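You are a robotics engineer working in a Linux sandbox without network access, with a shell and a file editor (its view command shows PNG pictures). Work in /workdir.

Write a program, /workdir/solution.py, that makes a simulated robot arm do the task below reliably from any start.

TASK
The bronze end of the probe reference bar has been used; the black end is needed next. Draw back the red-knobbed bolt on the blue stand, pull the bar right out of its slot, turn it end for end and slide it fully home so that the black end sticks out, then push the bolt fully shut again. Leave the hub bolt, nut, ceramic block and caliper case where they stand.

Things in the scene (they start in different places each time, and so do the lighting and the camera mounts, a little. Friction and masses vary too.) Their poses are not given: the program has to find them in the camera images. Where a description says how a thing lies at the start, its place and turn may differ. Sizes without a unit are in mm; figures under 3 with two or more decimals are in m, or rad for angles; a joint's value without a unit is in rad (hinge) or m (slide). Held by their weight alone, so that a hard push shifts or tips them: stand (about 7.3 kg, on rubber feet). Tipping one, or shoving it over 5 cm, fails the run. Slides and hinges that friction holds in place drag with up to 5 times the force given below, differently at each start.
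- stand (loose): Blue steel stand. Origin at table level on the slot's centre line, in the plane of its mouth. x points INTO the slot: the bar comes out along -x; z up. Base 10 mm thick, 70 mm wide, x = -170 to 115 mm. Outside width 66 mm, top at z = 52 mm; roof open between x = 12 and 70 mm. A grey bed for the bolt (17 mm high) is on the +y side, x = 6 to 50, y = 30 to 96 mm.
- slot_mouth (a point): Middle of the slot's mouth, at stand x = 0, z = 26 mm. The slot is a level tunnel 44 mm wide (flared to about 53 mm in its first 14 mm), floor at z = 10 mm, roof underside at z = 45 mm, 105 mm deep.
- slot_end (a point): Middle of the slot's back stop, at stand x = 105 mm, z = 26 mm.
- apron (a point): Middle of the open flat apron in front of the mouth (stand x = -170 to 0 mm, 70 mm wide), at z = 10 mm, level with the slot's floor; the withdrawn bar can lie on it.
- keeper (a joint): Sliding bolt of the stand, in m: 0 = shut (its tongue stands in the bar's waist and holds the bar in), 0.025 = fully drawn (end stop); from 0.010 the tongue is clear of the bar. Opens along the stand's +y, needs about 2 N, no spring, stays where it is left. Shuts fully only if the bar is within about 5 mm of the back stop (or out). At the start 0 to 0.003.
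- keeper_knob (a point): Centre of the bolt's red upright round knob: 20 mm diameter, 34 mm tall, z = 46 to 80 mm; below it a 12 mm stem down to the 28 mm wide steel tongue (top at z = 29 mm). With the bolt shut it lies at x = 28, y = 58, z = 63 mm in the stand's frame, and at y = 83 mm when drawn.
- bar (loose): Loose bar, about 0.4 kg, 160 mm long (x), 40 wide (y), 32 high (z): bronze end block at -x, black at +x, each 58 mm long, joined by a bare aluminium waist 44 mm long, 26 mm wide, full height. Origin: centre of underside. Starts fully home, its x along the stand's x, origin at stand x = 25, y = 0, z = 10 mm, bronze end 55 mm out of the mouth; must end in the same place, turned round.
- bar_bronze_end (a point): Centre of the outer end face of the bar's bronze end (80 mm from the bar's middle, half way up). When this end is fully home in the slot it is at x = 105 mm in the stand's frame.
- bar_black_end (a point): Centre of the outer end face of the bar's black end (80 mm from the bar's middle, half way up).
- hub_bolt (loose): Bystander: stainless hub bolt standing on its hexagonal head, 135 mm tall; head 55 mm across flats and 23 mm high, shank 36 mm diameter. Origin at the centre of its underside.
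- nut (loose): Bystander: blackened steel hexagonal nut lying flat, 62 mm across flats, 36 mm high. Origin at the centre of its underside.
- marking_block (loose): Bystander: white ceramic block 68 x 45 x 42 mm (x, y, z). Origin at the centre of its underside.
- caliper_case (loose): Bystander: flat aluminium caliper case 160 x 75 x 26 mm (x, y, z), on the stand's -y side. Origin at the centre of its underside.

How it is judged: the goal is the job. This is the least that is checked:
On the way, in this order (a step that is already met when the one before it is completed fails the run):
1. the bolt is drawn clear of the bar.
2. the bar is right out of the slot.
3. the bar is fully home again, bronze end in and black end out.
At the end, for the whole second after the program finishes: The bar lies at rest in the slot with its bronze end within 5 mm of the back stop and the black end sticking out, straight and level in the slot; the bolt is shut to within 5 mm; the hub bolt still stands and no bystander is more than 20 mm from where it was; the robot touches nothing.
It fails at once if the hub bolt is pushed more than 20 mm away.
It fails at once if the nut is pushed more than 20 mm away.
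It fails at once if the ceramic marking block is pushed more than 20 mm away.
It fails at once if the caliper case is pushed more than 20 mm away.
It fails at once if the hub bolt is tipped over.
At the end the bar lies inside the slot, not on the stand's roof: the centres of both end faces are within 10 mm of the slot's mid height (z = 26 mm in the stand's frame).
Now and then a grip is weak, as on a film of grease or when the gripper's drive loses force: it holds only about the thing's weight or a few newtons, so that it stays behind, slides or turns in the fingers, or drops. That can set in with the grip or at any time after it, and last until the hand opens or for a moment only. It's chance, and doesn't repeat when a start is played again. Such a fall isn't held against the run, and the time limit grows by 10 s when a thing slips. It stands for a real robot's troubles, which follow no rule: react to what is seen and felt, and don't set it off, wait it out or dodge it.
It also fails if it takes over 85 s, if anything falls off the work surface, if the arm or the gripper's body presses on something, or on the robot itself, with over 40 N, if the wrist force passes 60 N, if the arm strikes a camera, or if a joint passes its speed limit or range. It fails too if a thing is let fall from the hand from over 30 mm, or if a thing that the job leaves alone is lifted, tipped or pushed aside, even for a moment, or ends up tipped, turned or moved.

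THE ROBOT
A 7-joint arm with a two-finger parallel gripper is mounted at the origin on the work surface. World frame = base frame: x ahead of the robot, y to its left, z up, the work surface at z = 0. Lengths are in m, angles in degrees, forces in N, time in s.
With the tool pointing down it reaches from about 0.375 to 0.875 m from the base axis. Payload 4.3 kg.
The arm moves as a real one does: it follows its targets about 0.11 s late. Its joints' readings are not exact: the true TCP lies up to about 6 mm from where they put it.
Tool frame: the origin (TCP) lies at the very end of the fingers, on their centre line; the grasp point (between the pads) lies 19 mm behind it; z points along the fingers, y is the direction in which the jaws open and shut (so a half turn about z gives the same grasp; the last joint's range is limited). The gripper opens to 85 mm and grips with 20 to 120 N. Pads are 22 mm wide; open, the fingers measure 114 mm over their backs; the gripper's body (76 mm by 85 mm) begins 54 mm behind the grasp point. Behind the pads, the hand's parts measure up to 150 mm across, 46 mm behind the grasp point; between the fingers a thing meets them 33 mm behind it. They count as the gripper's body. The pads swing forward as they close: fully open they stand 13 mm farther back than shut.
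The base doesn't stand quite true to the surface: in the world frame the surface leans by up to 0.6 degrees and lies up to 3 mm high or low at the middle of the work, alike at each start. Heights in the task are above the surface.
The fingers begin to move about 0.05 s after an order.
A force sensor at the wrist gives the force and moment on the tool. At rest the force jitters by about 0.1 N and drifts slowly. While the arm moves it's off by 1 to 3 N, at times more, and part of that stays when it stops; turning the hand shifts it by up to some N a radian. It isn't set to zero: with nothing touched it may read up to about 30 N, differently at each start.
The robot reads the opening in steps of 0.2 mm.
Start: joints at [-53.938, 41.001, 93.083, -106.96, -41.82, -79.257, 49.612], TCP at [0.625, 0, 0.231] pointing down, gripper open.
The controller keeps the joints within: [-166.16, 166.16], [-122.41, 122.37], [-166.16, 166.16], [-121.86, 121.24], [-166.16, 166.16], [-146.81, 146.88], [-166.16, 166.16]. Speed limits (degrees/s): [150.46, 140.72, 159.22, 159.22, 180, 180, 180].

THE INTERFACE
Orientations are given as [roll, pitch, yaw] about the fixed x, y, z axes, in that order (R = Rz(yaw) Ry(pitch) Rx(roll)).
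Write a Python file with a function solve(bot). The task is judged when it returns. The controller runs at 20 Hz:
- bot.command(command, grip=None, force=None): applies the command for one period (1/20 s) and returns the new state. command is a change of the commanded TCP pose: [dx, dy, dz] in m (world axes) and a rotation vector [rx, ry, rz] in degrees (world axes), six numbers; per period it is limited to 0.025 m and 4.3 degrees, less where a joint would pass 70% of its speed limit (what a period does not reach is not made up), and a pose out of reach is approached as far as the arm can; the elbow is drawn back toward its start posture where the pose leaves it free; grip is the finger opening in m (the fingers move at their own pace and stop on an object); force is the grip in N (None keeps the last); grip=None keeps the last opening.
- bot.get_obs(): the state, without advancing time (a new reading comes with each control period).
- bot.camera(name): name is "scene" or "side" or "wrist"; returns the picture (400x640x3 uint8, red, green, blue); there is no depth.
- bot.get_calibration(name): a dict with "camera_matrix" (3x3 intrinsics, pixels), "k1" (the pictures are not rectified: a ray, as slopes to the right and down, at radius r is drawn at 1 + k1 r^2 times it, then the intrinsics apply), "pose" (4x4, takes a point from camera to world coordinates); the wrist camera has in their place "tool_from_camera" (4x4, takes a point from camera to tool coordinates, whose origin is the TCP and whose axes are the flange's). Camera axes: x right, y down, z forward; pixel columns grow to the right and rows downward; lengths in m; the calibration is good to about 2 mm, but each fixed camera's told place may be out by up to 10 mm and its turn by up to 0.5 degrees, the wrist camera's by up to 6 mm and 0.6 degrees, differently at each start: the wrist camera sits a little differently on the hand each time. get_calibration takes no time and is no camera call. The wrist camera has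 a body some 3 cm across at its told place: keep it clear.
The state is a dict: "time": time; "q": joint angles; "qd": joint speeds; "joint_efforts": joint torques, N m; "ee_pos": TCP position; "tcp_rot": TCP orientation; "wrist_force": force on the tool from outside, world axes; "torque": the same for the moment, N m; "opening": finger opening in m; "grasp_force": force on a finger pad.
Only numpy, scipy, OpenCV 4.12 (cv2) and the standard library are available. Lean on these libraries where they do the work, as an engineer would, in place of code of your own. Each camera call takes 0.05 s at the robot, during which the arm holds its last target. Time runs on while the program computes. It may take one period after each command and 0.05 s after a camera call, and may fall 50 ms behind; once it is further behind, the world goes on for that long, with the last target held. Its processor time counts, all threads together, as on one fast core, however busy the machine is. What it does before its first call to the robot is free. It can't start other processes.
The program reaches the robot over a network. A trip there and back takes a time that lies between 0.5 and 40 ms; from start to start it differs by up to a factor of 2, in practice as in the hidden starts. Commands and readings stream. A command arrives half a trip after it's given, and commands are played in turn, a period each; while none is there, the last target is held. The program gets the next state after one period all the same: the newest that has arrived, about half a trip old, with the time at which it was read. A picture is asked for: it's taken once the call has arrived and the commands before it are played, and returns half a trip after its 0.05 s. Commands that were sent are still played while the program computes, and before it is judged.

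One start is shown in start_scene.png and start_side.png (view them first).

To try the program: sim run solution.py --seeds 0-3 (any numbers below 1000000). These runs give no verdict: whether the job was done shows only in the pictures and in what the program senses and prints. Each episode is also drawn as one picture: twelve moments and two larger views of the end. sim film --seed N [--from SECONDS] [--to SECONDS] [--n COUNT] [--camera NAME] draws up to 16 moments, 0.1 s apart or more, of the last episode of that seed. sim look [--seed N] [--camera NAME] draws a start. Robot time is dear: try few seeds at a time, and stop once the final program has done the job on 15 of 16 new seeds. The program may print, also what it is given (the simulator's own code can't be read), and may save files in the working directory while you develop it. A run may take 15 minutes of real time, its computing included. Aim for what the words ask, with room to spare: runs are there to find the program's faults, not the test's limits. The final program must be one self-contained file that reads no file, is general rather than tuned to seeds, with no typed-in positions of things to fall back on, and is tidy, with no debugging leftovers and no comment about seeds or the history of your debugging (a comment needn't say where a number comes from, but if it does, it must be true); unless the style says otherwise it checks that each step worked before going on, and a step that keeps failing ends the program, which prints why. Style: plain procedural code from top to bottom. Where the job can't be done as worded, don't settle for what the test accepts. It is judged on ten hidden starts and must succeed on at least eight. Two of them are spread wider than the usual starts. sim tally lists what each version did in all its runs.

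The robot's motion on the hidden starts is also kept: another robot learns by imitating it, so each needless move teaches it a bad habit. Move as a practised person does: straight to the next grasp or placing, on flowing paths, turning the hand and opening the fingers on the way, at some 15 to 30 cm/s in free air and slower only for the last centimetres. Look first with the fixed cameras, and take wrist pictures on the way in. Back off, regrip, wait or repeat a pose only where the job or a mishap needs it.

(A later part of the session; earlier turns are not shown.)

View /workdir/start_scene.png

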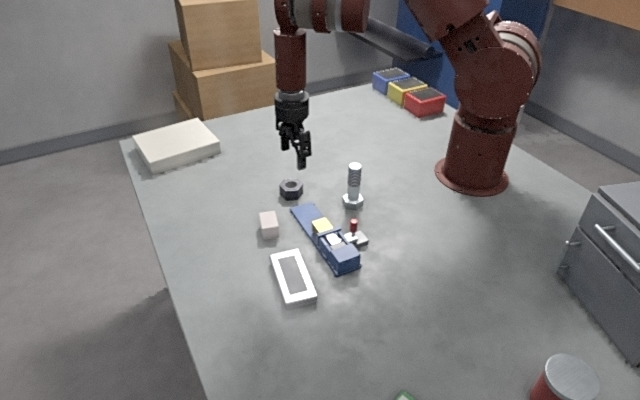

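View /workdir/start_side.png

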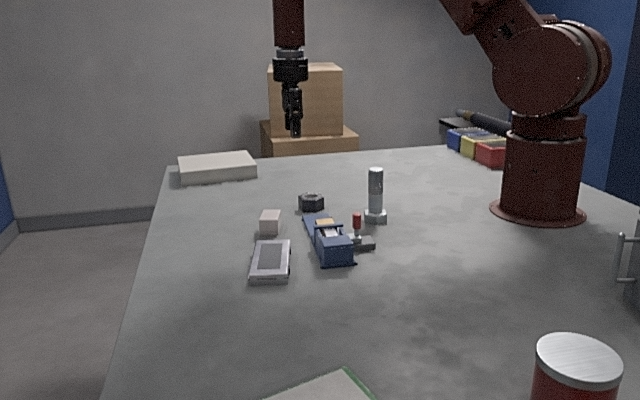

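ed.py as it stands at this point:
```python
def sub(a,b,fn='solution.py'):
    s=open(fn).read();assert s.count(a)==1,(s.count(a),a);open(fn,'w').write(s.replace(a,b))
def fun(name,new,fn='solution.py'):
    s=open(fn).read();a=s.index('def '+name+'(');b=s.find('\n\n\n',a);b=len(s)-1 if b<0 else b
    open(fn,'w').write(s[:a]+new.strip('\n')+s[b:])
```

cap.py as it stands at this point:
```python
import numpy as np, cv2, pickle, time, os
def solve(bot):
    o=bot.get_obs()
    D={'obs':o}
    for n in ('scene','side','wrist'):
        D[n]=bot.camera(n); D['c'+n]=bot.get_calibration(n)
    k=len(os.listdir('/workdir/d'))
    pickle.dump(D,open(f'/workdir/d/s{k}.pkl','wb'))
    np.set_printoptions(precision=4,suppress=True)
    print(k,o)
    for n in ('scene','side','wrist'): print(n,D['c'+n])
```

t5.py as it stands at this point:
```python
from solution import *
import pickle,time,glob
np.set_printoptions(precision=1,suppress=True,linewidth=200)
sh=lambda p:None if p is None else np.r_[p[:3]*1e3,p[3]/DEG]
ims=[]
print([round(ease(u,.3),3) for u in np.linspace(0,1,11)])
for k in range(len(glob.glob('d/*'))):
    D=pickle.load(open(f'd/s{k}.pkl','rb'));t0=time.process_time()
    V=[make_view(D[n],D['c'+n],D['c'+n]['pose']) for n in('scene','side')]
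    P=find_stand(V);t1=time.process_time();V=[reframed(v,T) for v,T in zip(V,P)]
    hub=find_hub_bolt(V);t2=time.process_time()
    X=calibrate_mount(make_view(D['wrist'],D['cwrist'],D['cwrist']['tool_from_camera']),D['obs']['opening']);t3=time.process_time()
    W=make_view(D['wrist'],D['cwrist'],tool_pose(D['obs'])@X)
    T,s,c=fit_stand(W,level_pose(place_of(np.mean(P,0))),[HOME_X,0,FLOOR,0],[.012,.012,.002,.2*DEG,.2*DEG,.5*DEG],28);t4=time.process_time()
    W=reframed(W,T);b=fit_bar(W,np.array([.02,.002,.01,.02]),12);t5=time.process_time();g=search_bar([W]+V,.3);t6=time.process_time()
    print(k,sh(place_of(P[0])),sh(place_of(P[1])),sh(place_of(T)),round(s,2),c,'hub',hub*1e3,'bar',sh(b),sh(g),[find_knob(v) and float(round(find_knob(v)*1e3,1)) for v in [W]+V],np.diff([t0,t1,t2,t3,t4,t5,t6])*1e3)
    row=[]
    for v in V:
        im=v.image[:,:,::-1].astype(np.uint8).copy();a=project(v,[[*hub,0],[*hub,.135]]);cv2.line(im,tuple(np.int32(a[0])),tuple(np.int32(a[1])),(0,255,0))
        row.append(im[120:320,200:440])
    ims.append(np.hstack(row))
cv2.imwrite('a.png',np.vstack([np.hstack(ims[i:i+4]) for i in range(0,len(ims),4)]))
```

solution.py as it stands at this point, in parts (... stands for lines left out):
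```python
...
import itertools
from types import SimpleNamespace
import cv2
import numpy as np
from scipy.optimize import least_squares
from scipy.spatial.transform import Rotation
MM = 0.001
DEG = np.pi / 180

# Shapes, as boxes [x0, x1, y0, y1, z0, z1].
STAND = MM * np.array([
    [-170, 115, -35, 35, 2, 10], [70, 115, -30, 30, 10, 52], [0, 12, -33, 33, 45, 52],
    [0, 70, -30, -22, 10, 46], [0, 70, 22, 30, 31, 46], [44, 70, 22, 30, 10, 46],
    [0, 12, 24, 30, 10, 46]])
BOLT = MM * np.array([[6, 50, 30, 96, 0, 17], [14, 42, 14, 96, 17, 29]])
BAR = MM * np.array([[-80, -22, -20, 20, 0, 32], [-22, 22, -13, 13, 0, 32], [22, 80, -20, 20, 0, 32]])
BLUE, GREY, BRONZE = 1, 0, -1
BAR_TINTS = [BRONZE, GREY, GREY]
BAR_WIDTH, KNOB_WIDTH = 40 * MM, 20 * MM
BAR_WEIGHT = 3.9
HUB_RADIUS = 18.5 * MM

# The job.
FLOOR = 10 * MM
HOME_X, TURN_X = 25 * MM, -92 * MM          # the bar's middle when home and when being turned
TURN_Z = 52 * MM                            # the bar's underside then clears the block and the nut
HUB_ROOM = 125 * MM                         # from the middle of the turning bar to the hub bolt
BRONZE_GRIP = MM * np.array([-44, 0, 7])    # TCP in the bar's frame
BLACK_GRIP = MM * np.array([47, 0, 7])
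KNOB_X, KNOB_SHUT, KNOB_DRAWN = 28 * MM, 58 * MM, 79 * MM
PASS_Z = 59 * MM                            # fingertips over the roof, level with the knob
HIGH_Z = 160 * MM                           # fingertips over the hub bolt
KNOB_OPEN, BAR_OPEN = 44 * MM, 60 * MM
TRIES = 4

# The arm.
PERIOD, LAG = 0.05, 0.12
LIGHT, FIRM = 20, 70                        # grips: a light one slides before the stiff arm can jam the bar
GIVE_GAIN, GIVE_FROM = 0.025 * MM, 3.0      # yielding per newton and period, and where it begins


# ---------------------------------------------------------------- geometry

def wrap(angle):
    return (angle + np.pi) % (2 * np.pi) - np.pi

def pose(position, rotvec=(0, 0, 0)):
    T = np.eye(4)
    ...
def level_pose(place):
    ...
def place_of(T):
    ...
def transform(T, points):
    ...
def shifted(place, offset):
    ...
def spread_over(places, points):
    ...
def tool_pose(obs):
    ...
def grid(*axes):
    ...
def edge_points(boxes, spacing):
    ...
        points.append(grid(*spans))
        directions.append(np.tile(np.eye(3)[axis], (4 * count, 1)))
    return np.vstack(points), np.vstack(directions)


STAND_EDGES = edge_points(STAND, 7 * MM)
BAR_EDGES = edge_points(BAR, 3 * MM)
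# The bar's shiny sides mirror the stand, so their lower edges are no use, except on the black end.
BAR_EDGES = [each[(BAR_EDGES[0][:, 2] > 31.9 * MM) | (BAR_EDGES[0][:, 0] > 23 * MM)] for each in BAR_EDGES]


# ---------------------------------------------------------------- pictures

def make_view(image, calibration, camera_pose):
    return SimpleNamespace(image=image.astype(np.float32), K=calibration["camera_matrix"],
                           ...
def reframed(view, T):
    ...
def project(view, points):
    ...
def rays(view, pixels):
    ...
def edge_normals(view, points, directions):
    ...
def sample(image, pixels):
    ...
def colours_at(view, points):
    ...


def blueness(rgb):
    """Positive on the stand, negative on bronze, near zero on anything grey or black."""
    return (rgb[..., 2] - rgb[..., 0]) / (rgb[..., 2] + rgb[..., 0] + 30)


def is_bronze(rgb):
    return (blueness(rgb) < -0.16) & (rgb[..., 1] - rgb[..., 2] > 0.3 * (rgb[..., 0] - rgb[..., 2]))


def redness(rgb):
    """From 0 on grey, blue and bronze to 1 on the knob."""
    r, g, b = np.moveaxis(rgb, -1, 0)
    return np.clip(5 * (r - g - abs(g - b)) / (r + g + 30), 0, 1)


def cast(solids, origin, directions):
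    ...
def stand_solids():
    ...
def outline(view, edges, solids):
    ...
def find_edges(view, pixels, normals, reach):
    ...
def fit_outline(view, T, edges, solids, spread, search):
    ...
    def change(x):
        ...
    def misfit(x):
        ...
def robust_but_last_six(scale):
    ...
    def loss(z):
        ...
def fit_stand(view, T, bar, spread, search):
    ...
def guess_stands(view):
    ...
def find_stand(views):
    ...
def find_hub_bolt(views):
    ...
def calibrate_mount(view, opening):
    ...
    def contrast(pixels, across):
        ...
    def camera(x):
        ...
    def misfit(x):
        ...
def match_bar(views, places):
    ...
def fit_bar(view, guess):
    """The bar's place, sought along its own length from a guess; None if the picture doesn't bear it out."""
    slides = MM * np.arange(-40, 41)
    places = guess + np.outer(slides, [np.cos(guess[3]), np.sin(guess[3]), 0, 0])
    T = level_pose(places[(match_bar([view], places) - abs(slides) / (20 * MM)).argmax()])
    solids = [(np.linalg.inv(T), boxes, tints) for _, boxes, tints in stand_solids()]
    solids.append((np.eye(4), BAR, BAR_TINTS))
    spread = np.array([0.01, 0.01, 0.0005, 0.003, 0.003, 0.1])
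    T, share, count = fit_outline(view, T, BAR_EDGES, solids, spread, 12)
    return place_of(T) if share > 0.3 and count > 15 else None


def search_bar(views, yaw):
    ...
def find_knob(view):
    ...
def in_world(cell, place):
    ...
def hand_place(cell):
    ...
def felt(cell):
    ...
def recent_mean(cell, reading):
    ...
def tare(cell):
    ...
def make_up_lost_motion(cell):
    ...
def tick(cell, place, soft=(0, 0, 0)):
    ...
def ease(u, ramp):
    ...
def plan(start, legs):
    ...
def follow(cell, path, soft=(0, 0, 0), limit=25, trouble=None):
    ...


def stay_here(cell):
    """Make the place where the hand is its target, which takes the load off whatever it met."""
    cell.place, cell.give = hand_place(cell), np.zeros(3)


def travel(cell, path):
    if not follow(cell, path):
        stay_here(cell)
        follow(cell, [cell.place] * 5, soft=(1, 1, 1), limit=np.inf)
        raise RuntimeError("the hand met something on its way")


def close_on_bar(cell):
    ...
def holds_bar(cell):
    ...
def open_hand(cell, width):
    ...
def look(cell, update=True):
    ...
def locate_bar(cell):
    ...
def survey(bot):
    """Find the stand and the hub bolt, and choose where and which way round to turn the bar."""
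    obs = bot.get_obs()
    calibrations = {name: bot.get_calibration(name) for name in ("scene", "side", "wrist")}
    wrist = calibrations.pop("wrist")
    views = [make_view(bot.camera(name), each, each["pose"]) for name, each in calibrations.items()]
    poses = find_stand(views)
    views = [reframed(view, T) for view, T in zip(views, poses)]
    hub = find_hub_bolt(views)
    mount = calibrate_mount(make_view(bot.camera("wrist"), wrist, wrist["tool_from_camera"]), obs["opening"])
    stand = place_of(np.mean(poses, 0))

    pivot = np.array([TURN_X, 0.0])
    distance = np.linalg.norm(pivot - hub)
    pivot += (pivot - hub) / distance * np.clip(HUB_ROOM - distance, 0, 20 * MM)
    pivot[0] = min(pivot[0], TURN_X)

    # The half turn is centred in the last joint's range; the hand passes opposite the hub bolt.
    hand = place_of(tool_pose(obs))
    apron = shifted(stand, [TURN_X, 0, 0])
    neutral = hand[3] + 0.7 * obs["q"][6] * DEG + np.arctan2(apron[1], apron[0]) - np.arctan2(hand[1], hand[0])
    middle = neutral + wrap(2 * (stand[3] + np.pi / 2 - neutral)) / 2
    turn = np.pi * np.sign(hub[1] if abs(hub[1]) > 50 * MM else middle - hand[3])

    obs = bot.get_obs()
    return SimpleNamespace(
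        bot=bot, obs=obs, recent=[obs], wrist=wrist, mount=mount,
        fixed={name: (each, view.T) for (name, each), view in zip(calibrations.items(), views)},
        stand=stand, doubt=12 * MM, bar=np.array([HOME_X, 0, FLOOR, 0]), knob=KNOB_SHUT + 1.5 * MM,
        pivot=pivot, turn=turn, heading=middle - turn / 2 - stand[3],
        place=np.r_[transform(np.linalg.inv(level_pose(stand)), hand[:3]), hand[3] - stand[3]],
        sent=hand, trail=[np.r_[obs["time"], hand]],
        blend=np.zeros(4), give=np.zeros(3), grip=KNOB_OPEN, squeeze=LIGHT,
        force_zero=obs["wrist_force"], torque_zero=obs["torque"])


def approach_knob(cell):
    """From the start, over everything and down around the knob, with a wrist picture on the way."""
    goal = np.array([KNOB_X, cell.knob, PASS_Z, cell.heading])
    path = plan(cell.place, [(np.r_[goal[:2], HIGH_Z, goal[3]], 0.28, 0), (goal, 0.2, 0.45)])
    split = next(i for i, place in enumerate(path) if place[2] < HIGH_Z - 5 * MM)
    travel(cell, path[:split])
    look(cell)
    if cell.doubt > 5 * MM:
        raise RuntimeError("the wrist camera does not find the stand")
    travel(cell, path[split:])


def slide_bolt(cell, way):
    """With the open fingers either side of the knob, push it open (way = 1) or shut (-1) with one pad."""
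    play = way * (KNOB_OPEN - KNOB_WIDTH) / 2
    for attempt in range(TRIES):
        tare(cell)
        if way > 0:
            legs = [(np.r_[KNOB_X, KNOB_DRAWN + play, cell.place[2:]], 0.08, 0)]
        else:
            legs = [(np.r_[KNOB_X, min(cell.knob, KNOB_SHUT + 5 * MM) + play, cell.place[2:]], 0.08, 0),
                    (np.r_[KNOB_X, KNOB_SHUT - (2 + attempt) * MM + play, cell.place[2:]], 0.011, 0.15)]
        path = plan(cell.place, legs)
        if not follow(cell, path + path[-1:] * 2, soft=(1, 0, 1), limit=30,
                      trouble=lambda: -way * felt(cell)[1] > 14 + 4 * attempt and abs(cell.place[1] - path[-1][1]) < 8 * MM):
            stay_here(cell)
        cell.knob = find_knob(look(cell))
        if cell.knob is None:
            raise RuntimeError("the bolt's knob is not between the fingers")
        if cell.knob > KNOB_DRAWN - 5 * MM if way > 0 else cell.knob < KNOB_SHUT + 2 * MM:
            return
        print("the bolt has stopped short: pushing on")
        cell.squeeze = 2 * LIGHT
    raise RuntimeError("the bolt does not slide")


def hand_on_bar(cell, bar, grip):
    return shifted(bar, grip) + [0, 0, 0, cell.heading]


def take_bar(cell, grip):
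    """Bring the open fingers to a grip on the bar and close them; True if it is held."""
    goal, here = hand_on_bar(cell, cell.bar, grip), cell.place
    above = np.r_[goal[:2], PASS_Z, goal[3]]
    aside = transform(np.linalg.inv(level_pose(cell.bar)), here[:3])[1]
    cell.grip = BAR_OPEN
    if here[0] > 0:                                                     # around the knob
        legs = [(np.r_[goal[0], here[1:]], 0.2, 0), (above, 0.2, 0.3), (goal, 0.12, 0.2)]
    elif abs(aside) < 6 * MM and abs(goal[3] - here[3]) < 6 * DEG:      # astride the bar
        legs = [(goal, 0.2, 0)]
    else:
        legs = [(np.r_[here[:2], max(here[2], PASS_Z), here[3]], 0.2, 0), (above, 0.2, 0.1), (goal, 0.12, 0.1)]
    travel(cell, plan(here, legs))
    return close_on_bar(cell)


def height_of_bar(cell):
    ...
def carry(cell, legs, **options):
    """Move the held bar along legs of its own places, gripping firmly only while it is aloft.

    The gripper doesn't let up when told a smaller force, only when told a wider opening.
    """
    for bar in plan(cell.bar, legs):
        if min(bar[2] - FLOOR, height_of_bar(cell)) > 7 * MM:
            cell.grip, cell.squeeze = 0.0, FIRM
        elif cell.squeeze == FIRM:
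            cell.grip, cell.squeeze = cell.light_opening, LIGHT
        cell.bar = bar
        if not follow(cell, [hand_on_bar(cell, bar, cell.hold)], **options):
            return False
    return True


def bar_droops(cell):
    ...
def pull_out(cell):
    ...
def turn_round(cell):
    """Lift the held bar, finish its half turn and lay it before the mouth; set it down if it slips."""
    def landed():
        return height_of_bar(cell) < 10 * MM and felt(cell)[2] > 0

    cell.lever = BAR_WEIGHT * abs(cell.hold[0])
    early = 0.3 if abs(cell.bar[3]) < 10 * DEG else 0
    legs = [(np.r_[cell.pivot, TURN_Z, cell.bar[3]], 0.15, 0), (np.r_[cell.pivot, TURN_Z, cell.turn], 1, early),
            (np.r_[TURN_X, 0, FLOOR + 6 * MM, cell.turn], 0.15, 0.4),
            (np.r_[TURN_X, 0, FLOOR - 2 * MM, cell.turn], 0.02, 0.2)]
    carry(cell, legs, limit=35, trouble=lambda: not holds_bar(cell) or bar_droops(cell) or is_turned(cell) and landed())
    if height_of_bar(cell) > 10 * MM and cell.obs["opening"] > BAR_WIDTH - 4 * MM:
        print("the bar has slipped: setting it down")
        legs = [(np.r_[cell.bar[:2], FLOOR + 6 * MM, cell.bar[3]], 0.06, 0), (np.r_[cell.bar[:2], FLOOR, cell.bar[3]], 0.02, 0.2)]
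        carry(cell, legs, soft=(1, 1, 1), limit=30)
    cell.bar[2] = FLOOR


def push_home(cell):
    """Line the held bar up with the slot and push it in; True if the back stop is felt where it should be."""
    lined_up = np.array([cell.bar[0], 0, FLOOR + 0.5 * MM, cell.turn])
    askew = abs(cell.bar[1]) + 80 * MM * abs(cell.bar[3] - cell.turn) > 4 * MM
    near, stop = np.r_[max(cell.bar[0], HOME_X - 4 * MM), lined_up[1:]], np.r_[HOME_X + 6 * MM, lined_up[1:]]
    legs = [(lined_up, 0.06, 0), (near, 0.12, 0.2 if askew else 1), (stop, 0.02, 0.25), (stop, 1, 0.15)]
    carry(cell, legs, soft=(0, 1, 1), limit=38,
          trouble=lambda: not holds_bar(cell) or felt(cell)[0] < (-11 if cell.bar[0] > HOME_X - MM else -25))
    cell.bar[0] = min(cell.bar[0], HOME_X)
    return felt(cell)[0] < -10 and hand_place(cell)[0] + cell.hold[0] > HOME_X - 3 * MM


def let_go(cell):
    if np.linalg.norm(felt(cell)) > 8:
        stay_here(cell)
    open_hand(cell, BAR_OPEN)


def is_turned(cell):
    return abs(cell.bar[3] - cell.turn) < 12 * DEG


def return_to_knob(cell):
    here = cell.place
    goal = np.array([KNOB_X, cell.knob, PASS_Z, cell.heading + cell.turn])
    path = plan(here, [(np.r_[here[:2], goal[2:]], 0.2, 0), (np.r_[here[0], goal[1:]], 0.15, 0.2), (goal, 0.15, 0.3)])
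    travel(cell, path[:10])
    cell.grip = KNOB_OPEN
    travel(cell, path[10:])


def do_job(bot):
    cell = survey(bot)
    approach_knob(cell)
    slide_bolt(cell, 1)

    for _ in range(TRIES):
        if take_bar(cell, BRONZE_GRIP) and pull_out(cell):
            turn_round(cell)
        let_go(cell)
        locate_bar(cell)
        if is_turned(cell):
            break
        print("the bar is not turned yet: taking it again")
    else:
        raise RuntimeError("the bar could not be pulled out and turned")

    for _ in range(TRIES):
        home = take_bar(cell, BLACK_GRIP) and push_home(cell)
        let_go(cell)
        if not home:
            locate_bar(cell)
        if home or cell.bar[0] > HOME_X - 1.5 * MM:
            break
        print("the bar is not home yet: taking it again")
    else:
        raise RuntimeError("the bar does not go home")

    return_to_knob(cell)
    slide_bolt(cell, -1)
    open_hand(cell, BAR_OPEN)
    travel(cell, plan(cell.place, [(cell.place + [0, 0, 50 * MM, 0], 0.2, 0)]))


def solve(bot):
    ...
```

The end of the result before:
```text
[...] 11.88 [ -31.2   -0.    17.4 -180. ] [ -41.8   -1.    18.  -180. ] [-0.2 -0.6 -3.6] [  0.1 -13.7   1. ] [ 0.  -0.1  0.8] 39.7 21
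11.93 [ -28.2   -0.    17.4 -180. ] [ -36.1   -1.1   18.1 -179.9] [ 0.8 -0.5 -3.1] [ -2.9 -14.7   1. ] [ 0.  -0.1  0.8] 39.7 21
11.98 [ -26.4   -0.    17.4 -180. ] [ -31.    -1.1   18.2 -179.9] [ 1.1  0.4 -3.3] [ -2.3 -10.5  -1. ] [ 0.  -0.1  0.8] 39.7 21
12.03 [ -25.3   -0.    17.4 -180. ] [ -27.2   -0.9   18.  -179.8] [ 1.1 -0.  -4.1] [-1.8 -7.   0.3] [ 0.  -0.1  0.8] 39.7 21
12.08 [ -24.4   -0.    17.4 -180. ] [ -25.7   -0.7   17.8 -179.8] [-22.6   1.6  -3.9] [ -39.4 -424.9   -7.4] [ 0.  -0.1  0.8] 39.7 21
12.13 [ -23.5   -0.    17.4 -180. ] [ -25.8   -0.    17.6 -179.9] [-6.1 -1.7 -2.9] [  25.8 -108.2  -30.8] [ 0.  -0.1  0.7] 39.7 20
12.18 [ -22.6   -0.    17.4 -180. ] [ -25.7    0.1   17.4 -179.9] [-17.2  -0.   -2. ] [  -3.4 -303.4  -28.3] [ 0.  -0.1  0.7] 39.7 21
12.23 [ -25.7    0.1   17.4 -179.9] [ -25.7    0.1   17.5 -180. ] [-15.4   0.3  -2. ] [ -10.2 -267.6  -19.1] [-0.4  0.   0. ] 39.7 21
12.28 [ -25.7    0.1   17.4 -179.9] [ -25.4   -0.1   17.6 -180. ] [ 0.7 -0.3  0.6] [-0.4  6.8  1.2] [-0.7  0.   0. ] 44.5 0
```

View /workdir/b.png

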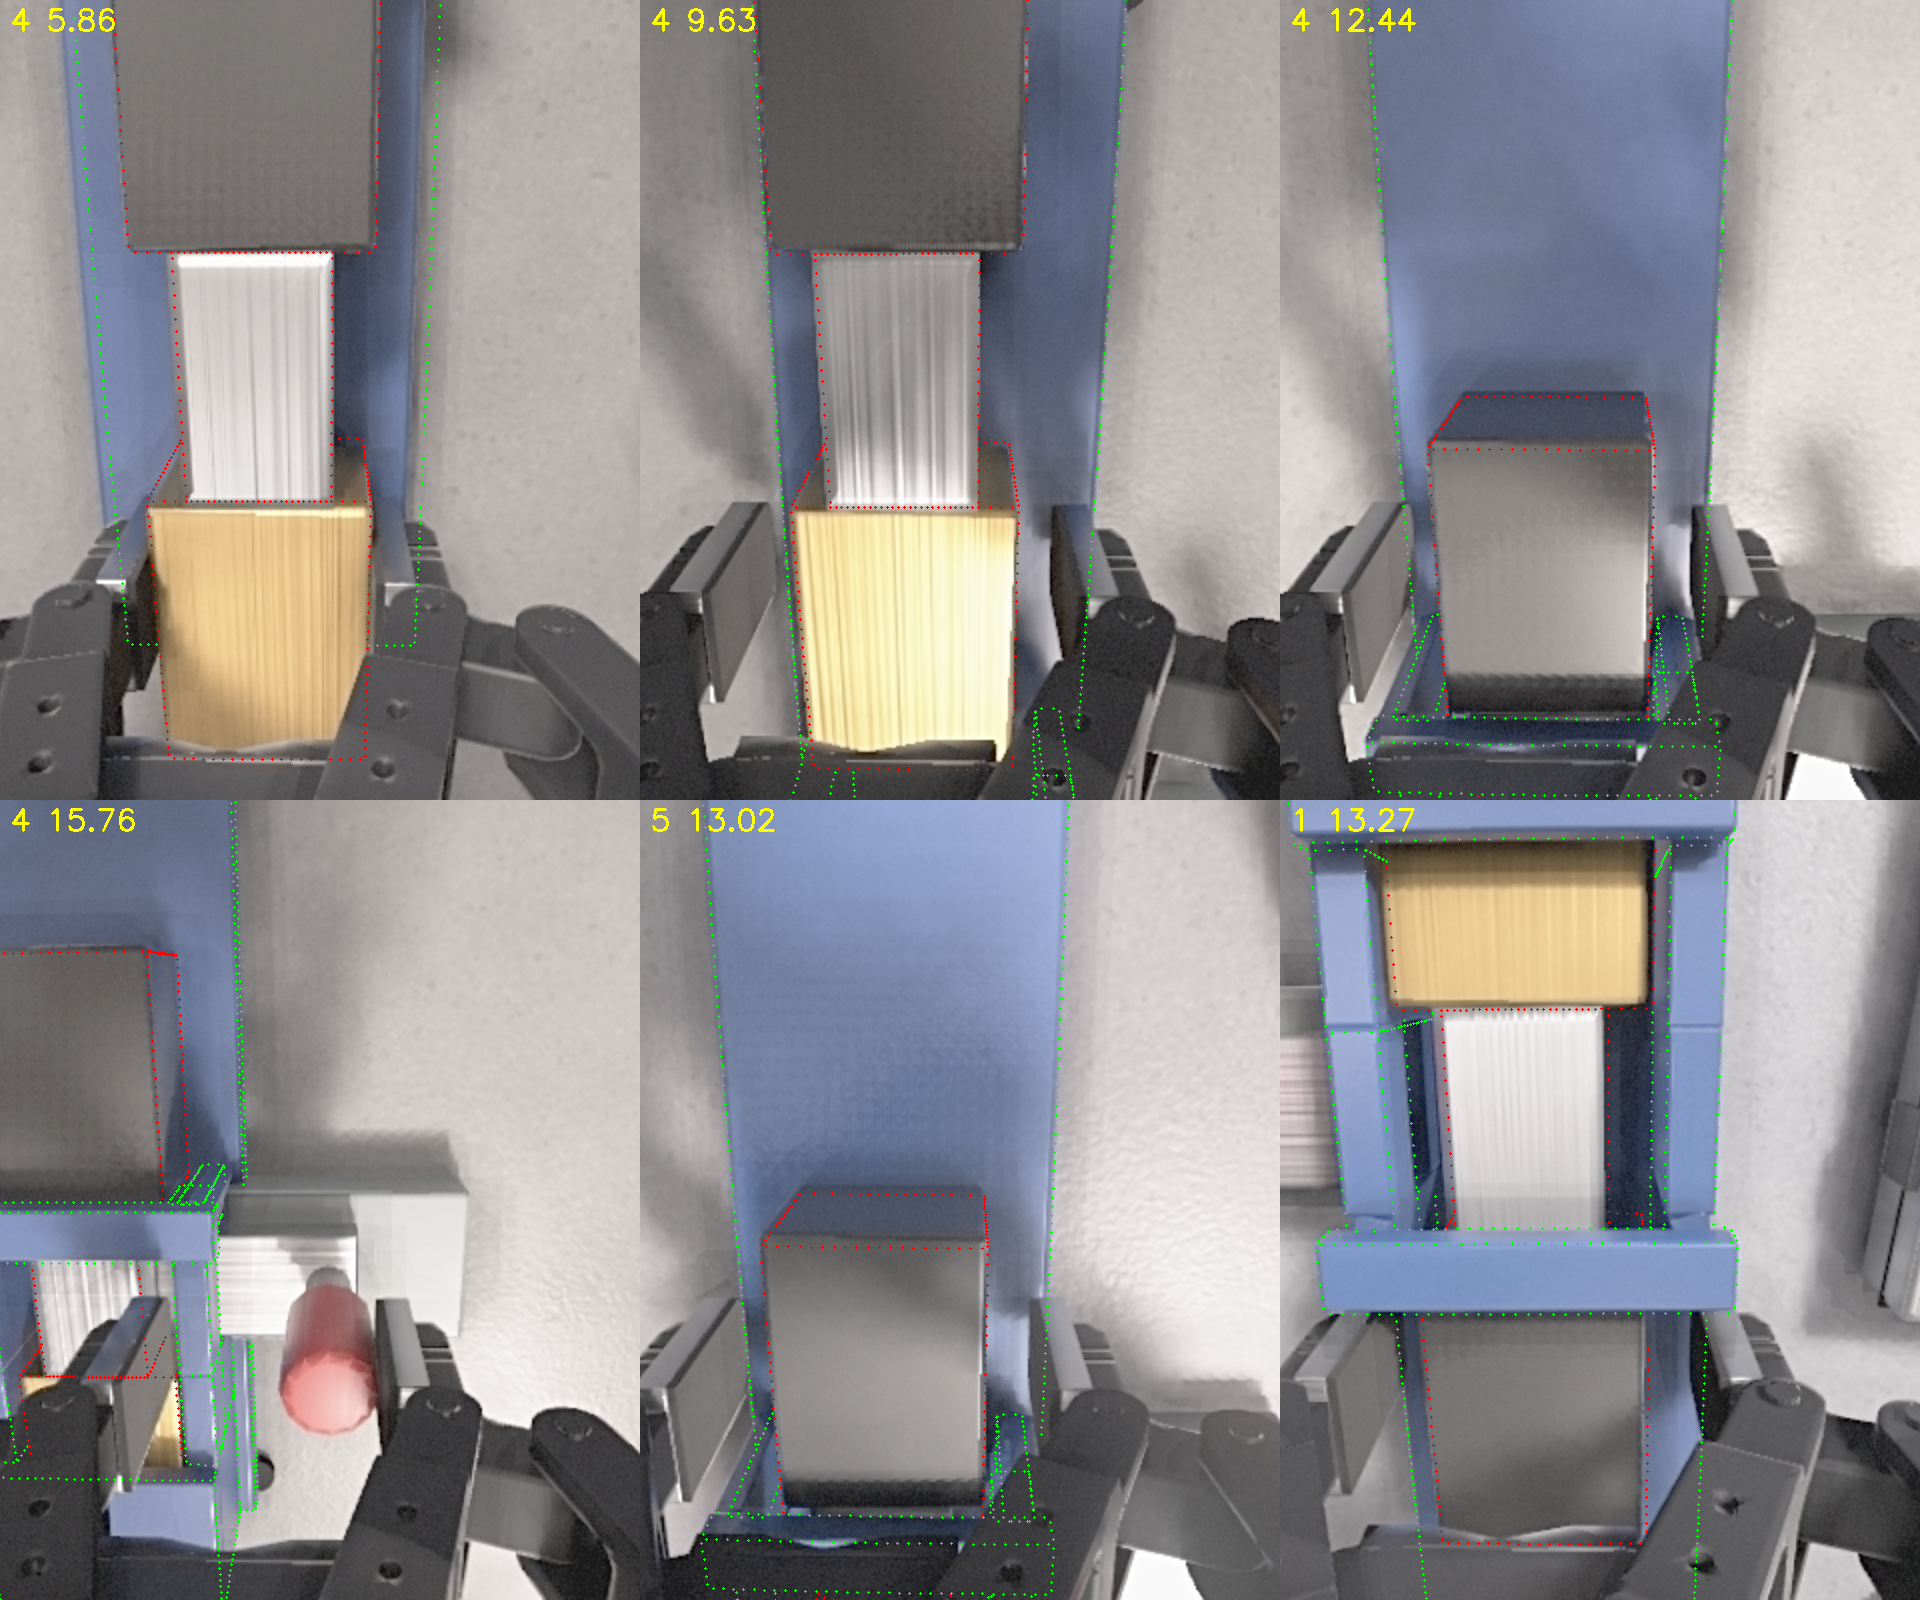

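```bash
cd /workdir; python3 - <<'E'
from ed import *
sub("[-22, 22, -13, 13, 0, 32], [22, 80, -20, 20, 0, 32]])","[-22, 22, -13, 13, 0, 32],\n                     [22, 80, -20, 20, 31.9, 32], [22, 80, -20, 20, 0, 31.9]])")
sub("BAR_TINTS = [BRONZE, GREY, GREY]","BAR_TINTS = [BRONZE, GREY, GREY, BLUE]      # the black end's sides mirror the stand")
sub('''# The bar's shiny sides mirror the stand, so their lower edges are no use, except on the black end.
BAR_EDGES = [each[(BAR_EDGES[0][:, 2] > 31.9 * MM) | (BAR_EDGES[0][:, 0] > 23 * MM)] for each in BAR_EDGES]''','''BAR_TOP_EDGES = [each[BAR_EDGES[0][:, 2] > 31.99 * MM] for each in BAR_EDGES]''')
sub("T, BAR_EDGES, solids","T, BAR_TOP_EDGES, solids")
fun('is_bronze','''
def is_bronze(rgb):
    r, g, b = np.moveaxis(rgb, -1, 0)
    return (blueness(rgb) < -0.08) & (g - b > 0.3 * (r - b)) & (g - b > 0.1 * g + 6)
''')
sub("PASS_Z = 59 * MM ","PASS_Z = 61 * MM ")
sub("KNOB_OPEN, BAR_OPEN = 44 * MM, 60 * MM","OPEN = 60 * MM\nKNOB_PLAY = (OPEN - KNOB_WIDTH) / 2         # between a centred knob and either pad\nKNOB_LEAD = 7 * MM                          # how much of that is taken up on the way to the knob")
fun('plan','''
def plan(cell, start, legs):
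    """Places, one per period, along legs (goal, top speed, seconds of overlap with the leg before)."""
    to_base = transform(np.linalg.inv(level_pose(cell.stand)), [0, 0, 0])[:2]
    pieces, end, origin = [], 0.0, np.array(start, float)
    for goal, speed, overlap in legs:
        change = np.array(goal) - origin
        inward = change[:2] @ to_base / np.linalg.norm(to_base) if goal[2] < HIGH_Z else 0
        cruise = max(np.linalg.norm(change[:3]) / speed, abs(change[3]) / TURN_SPEED, inward / INWARD_SPEED)
        ramp = np.clip(cruise, 0.28 if np.linalg.norm(change) > 12 * MM else 0.15, 0.4)
        duration = max(cruise, ramp) + ramp
        begin = max(end - overlap, pieces[-1][0] if pieces else 0)
        pieces.append((begin, duration, ramp / duration, change))
        end, origin = max(end, begin + duration), origin + change
    return [start + sum(change * ease((t - begin) / duration, ramp) for begin, duration, ramp, change in pieces)
            for t in np.arange(PERIOD, end + PERIOD / 2, PERIOD)]
''')
sub("PERIOD, LAG = 0.05, 0.12\n","PERIOD, LAG = 0.05, 0.12\nTURN_SPEED = 78 * DEG\nINWARD_SPEED = 0.11                         # any faster toward the base, the elbow's limit jolts the hand\n")
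fun('open_hand','''
def let_go(cell):
    if np.linalg.norm(felt(cell)) > 8:
        stay_here(cell)
    cell.grip = OPEN
    for _ in range(14):
        tick(cell, cell.place, soft=(1, 1, 1))
        if cell.obs["opening"] > OPEN - 8 * MM:
            break
''')
s=open('solution.py').read();a=s.rindex('def let_go');b=s.index('def is_turned');s=s[:a]+s[b:]
s=s.replace("BAR_OPEN","OPEN").replace("grip=KNOB_OPEN","grip=OPEN");open('solution.py','w').write(s)
fun('approach_knob','''
def approach_knob(cell):
    """From the start, over everything and down around the knob, with a wrist picture on the way."""
    goal = np.array([KNOB_X, cell.knob + KNOB_LEAD, PASS_Z, cell.heading])
    path = plan(cell, cell.place, [(np.r_[goal[:2], HIGH_Z, goal[3]], 0.26, 0), (goal, 0.2, 0.5)])
    split = next(i for i, place in enumerate(path) if place[2] < HIGH_Z - 5 * MM)
    travel(cell, path[:split])
    look(cell)
    if cell.doubt > 5 * MM:
        raise RuntimeError("the wrist camera does not find the stand")
    travel(cell, path[split:])
''')
fun('slide_bolt','''
def slide_bolt(cell, way):
    """With the open fingers either side of the knob, push it open (way = 1) or shut (-1) with one pad."""
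    def pushing(knob):
        return np.r_[KNOB_X, knob + way * KNOB_PLAY, cell.place[2:]]

    def at_end_stop():
        return abs(cell.place[1] - path[-1][1]) < 9 * MM and -way * felt(cell)[1] > 14 + 4 * attempt

    tare(cell)
    for attempt in range(TRIES):
        if way > 0:
            legs = [(pushing(KNOB_DRAWN + attempt * MM), 0.08, 0)]
        else:
            legs = [(pushing(min(cell.knob, KNOB_SHUT + 4.5 * MM)), 0.08, 0),
                    (pushing(KNOB_SHUT - (4 + attempt) * MM), 0.013, 0.2)]
        path = plan(cell, cell.place, legs)
        if not follow(cell, path + path[-1:] * 2, soft=(1, 0, 1), limit=30, trouble=at_end_stop):
            stay_here(cell)
        cell.knob = find_knob(look(cell))
        if cell.knob is None:
            raise RuntimeError("the bolt's knob is not between the fingers")
        if cell.knob > KNOB_DRAWN - 6 * MM if way > 0 else cell.knob < KNOB_SHUT + 2.5 * MM:
            return
        print("the bolt has stopped short: pushing on")
        cell.squeeze = 2 * LIGHT
    raise RuntimeError("the bolt does not slide")
''')
sub("    cell.grip = OPEN\n    if here[0]","    if here[0]")
sub("[(np.r_[goal[0], here[1:]], 0.2, 0), (above, 0.2, 0.3), (goal, 0.12, 0.2)]","[(np.r_[goal[0], here[1:]], 0.15, 0), (above, 0.2, 0.5), (goal, 0.12, 0.3)]")
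sub("plan(here, legs)","plan(cell, here, legs)");sub("plan(cell.bar, legs)","plan(cell, cell.bar, legs)")
sub("return height_of_bar(cell) < 10 * MM and felt(cell)[2] > 0","return height_of_bar(cell) < (10 * MM if felt(cell)[2] > 0 else 2.5 * MM)")
sub("FLOOR + 6 * MM, cell.turn], 0.15, 0.4),\n            (np.r_[TURN_X, 0, FLOOR - 2 * MM, cell.turn], 0.02, 0.2)]","FLOOR + 6 * MM, cell.turn], 0.12, 0.5),\n            (np.r_[TURN_X, 0, FLOOR - 2 * MM, cell.turn], 0.025, 0.2)]")
sub("        carry(cell, legs, soft=(1, 1, 1), limit=30)","        carry(cell, legs, soft=(1, 1, 1), limit=30, trouble=lambda: height_of_bar(cell) < 2.5 * MM)")
fun('push_home','''
def push_home(cell):
    """Line the held bar up with the slot and push it in; True if the back stop is felt where it should be."""
    def along(x):
        return np.array([x, 0, FLOOR + 1.2 * MM, cell.turn])

    def blocked():
        return felt(cell)[0] < (-11 if cell.bar[0] > HOME_X - 5 * MM else -25)

    askew = abs(cell.bar[1]) + 80 * MM * abs(cell.bar[3] - cell.turn) > 7 * MM
    legs = [(along(cell.bar[0]), 0.06, 0), (along(max(cell.bar[0], HOME_X - 8 * MM)), 0.13, 0.15 if askew else 1),
            (along(HOME_X + 7 * MM), 0.025, 0.3)]
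    carry(cell, legs, soft=(0, 1, 1), limit=42, trouble=lambda: not holds_bar(cell) or blocked())
    cell.bar[0] = min(cell.bar[0], HOME_X)
    return felt(cell)[0] < -10 and hand_place(cell)[0] - cell.hold[0] * np.cos(cell.turn) > HOME_X - 5 * MM
'''.replace("- cell.hold[0] * np.cos(cell.turn)","+ cell.hold[0]"))
fun('return_to_knob','''
def return_to_knob(cell):
    """Up off the bar, across, and in around the knob from the mouth's side."""
    here = cell.place
    goal = np.array([KNOB_X, cell.knob - KNOB_LEAD, PASS_Z, cell.heading + cell.turn])
    legs = [(np.r_[here[:2], goal[2:]], 0.15, 0), (np.r_[here[0], goal[1:]], 0.18, 0.22), (goal, 0.15, 0.42)]
    travel(cell, plan(cell, here, legs))
''')
sub("    open_hand(cell, OPEN)\n    travel(cell, plan(cell.place, [(cell.place + [0, 0, 50 * MM, 0], 0.2, 0)]))","    travel(cell, plan(cell, cell.place, [(cell.place + MM * np.array([0, 15, 50, 0]), 0.2, 0)]), limit=40)")
sub("def travel(cell, path):\n    if not follow(cell, path):","def travel(cell, path, limit=30):\n    if not follow(cell, path, limit=limit):")
E
sim run cap.py --seeds 100-123 | tail -1
sed -i 's/b=fit_bar(W,np.array(\[.02,.002,.01,.02\]),12)/b=fit_bar(W,np.array([.02,.002,.01,.02]))/; s/,np.diff(\[t0,t1,t2,t3,t4,t5,t6\])\*1e3)/,"S-az",round((place_of(T)[3]-np.arctan2(*shifted(place_of(T),[-.092,0,0])[1::-1]))\/DEG),(X-D["cwrist"]["tool_from_camera"])[:3,3]*1e3)/; s/sh(place_of(P\[0\])),sh(place_of(P\[1\])),/sh(place_of(np.mean(P,0))-place_of(T)),/; s/,sh(g),/,/' t5.py; OMP_NUM_THREADS=1 python3 t5.py | tail -n +2 | sed 's/  */ /g'
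```

View /workdir/a.png

```text
24 run
0 [-2.1 -2.7 0.8 -0.8] [635.4 41.6 -0.8 57.8] 0.91 132 hub [-249. 3.] bar [24.5 0.8 10. 0.6] [58.0, 61.0, 56.2] S-az 61 [ 4.7 -2.2 4. ]
1 [10.7 -5. -0.1 -1.4] [491.9 264.9 0.1 122.1] 0.61 68 hub [-123. -120.] bar [22.3 0.6 10.2 0.9] [None, 58.5, 59.0] S-az 103 [3.9 3.6 2.7]
2 [ 6. 9.9 -0.5 -0.9] [646.1 53.5 0.5 62.9] 0.84 115 hub [-126. -126.] bar [23. 0.7 10. 0.9] [59.8, 60.5, 60.5] S-az 66 [ 5.9 -1. 1.3]
3 [ 0.3 -13.4 1. -1.1] [586.2 -33.4 -1. 96.5] 0.93 120 hub [-135. 123.] bar [22.6 0.3 10. 1.2] [57.0, 59.2, 60.0] S-az 108 [ 1.2 -0.5 4.7]
4 [-1.6 -7.7 0.8 -1. ] [585.7 -9.6 -0.8 62.3] 0.77 98 hub [-117. -120.] bar [23.2 1.3 10. -1.3] [59.2, 60.5, None] S-az 72 [ 0.6 -0.3 -2.6]
5 [ 4.7 -7.2 1. -0.7] [486.3 121.6 -1. 76.1] 0.7 94 hub [-264. 0.] bar [24. 2. 10. 1.7] [None, 61.5, 60.5] S-az 72 [-2.6 -1.8 -0.4]
6 [ 4. -2. 0.8 -0.9] [493.9 3.9 -0.8 82.3] 0.57 76 hub [-135. 123.] bar [23.4 2. 10. 0.2] [55.5, 59.7, 61.0] S-az 93 [ 1.6 -2.1 6.4]
7 [ 1.4 -1. -0.1 -1.2] [589.5 139.9 0.1 72.2] 0.92 120 hub [-120. 129.] bar [23.8 1.7 10. -0.2] [57.8, 58.5, 59.2] S-az 67 [1.8 1.5 3.3]
Traceback (most recent call last):
  File "/workdir/t5.py", line 10, in <module>
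    P=find_stand(V);t1=time.process_time();V=[reframed(v,T) for v,T in zip(V,P)]
  File "/workdir/solution.py", line 296, in find_stand
    raise RuntimeError("the stand is not to be seen")
RuntimeError: the stand is not to be seen
```

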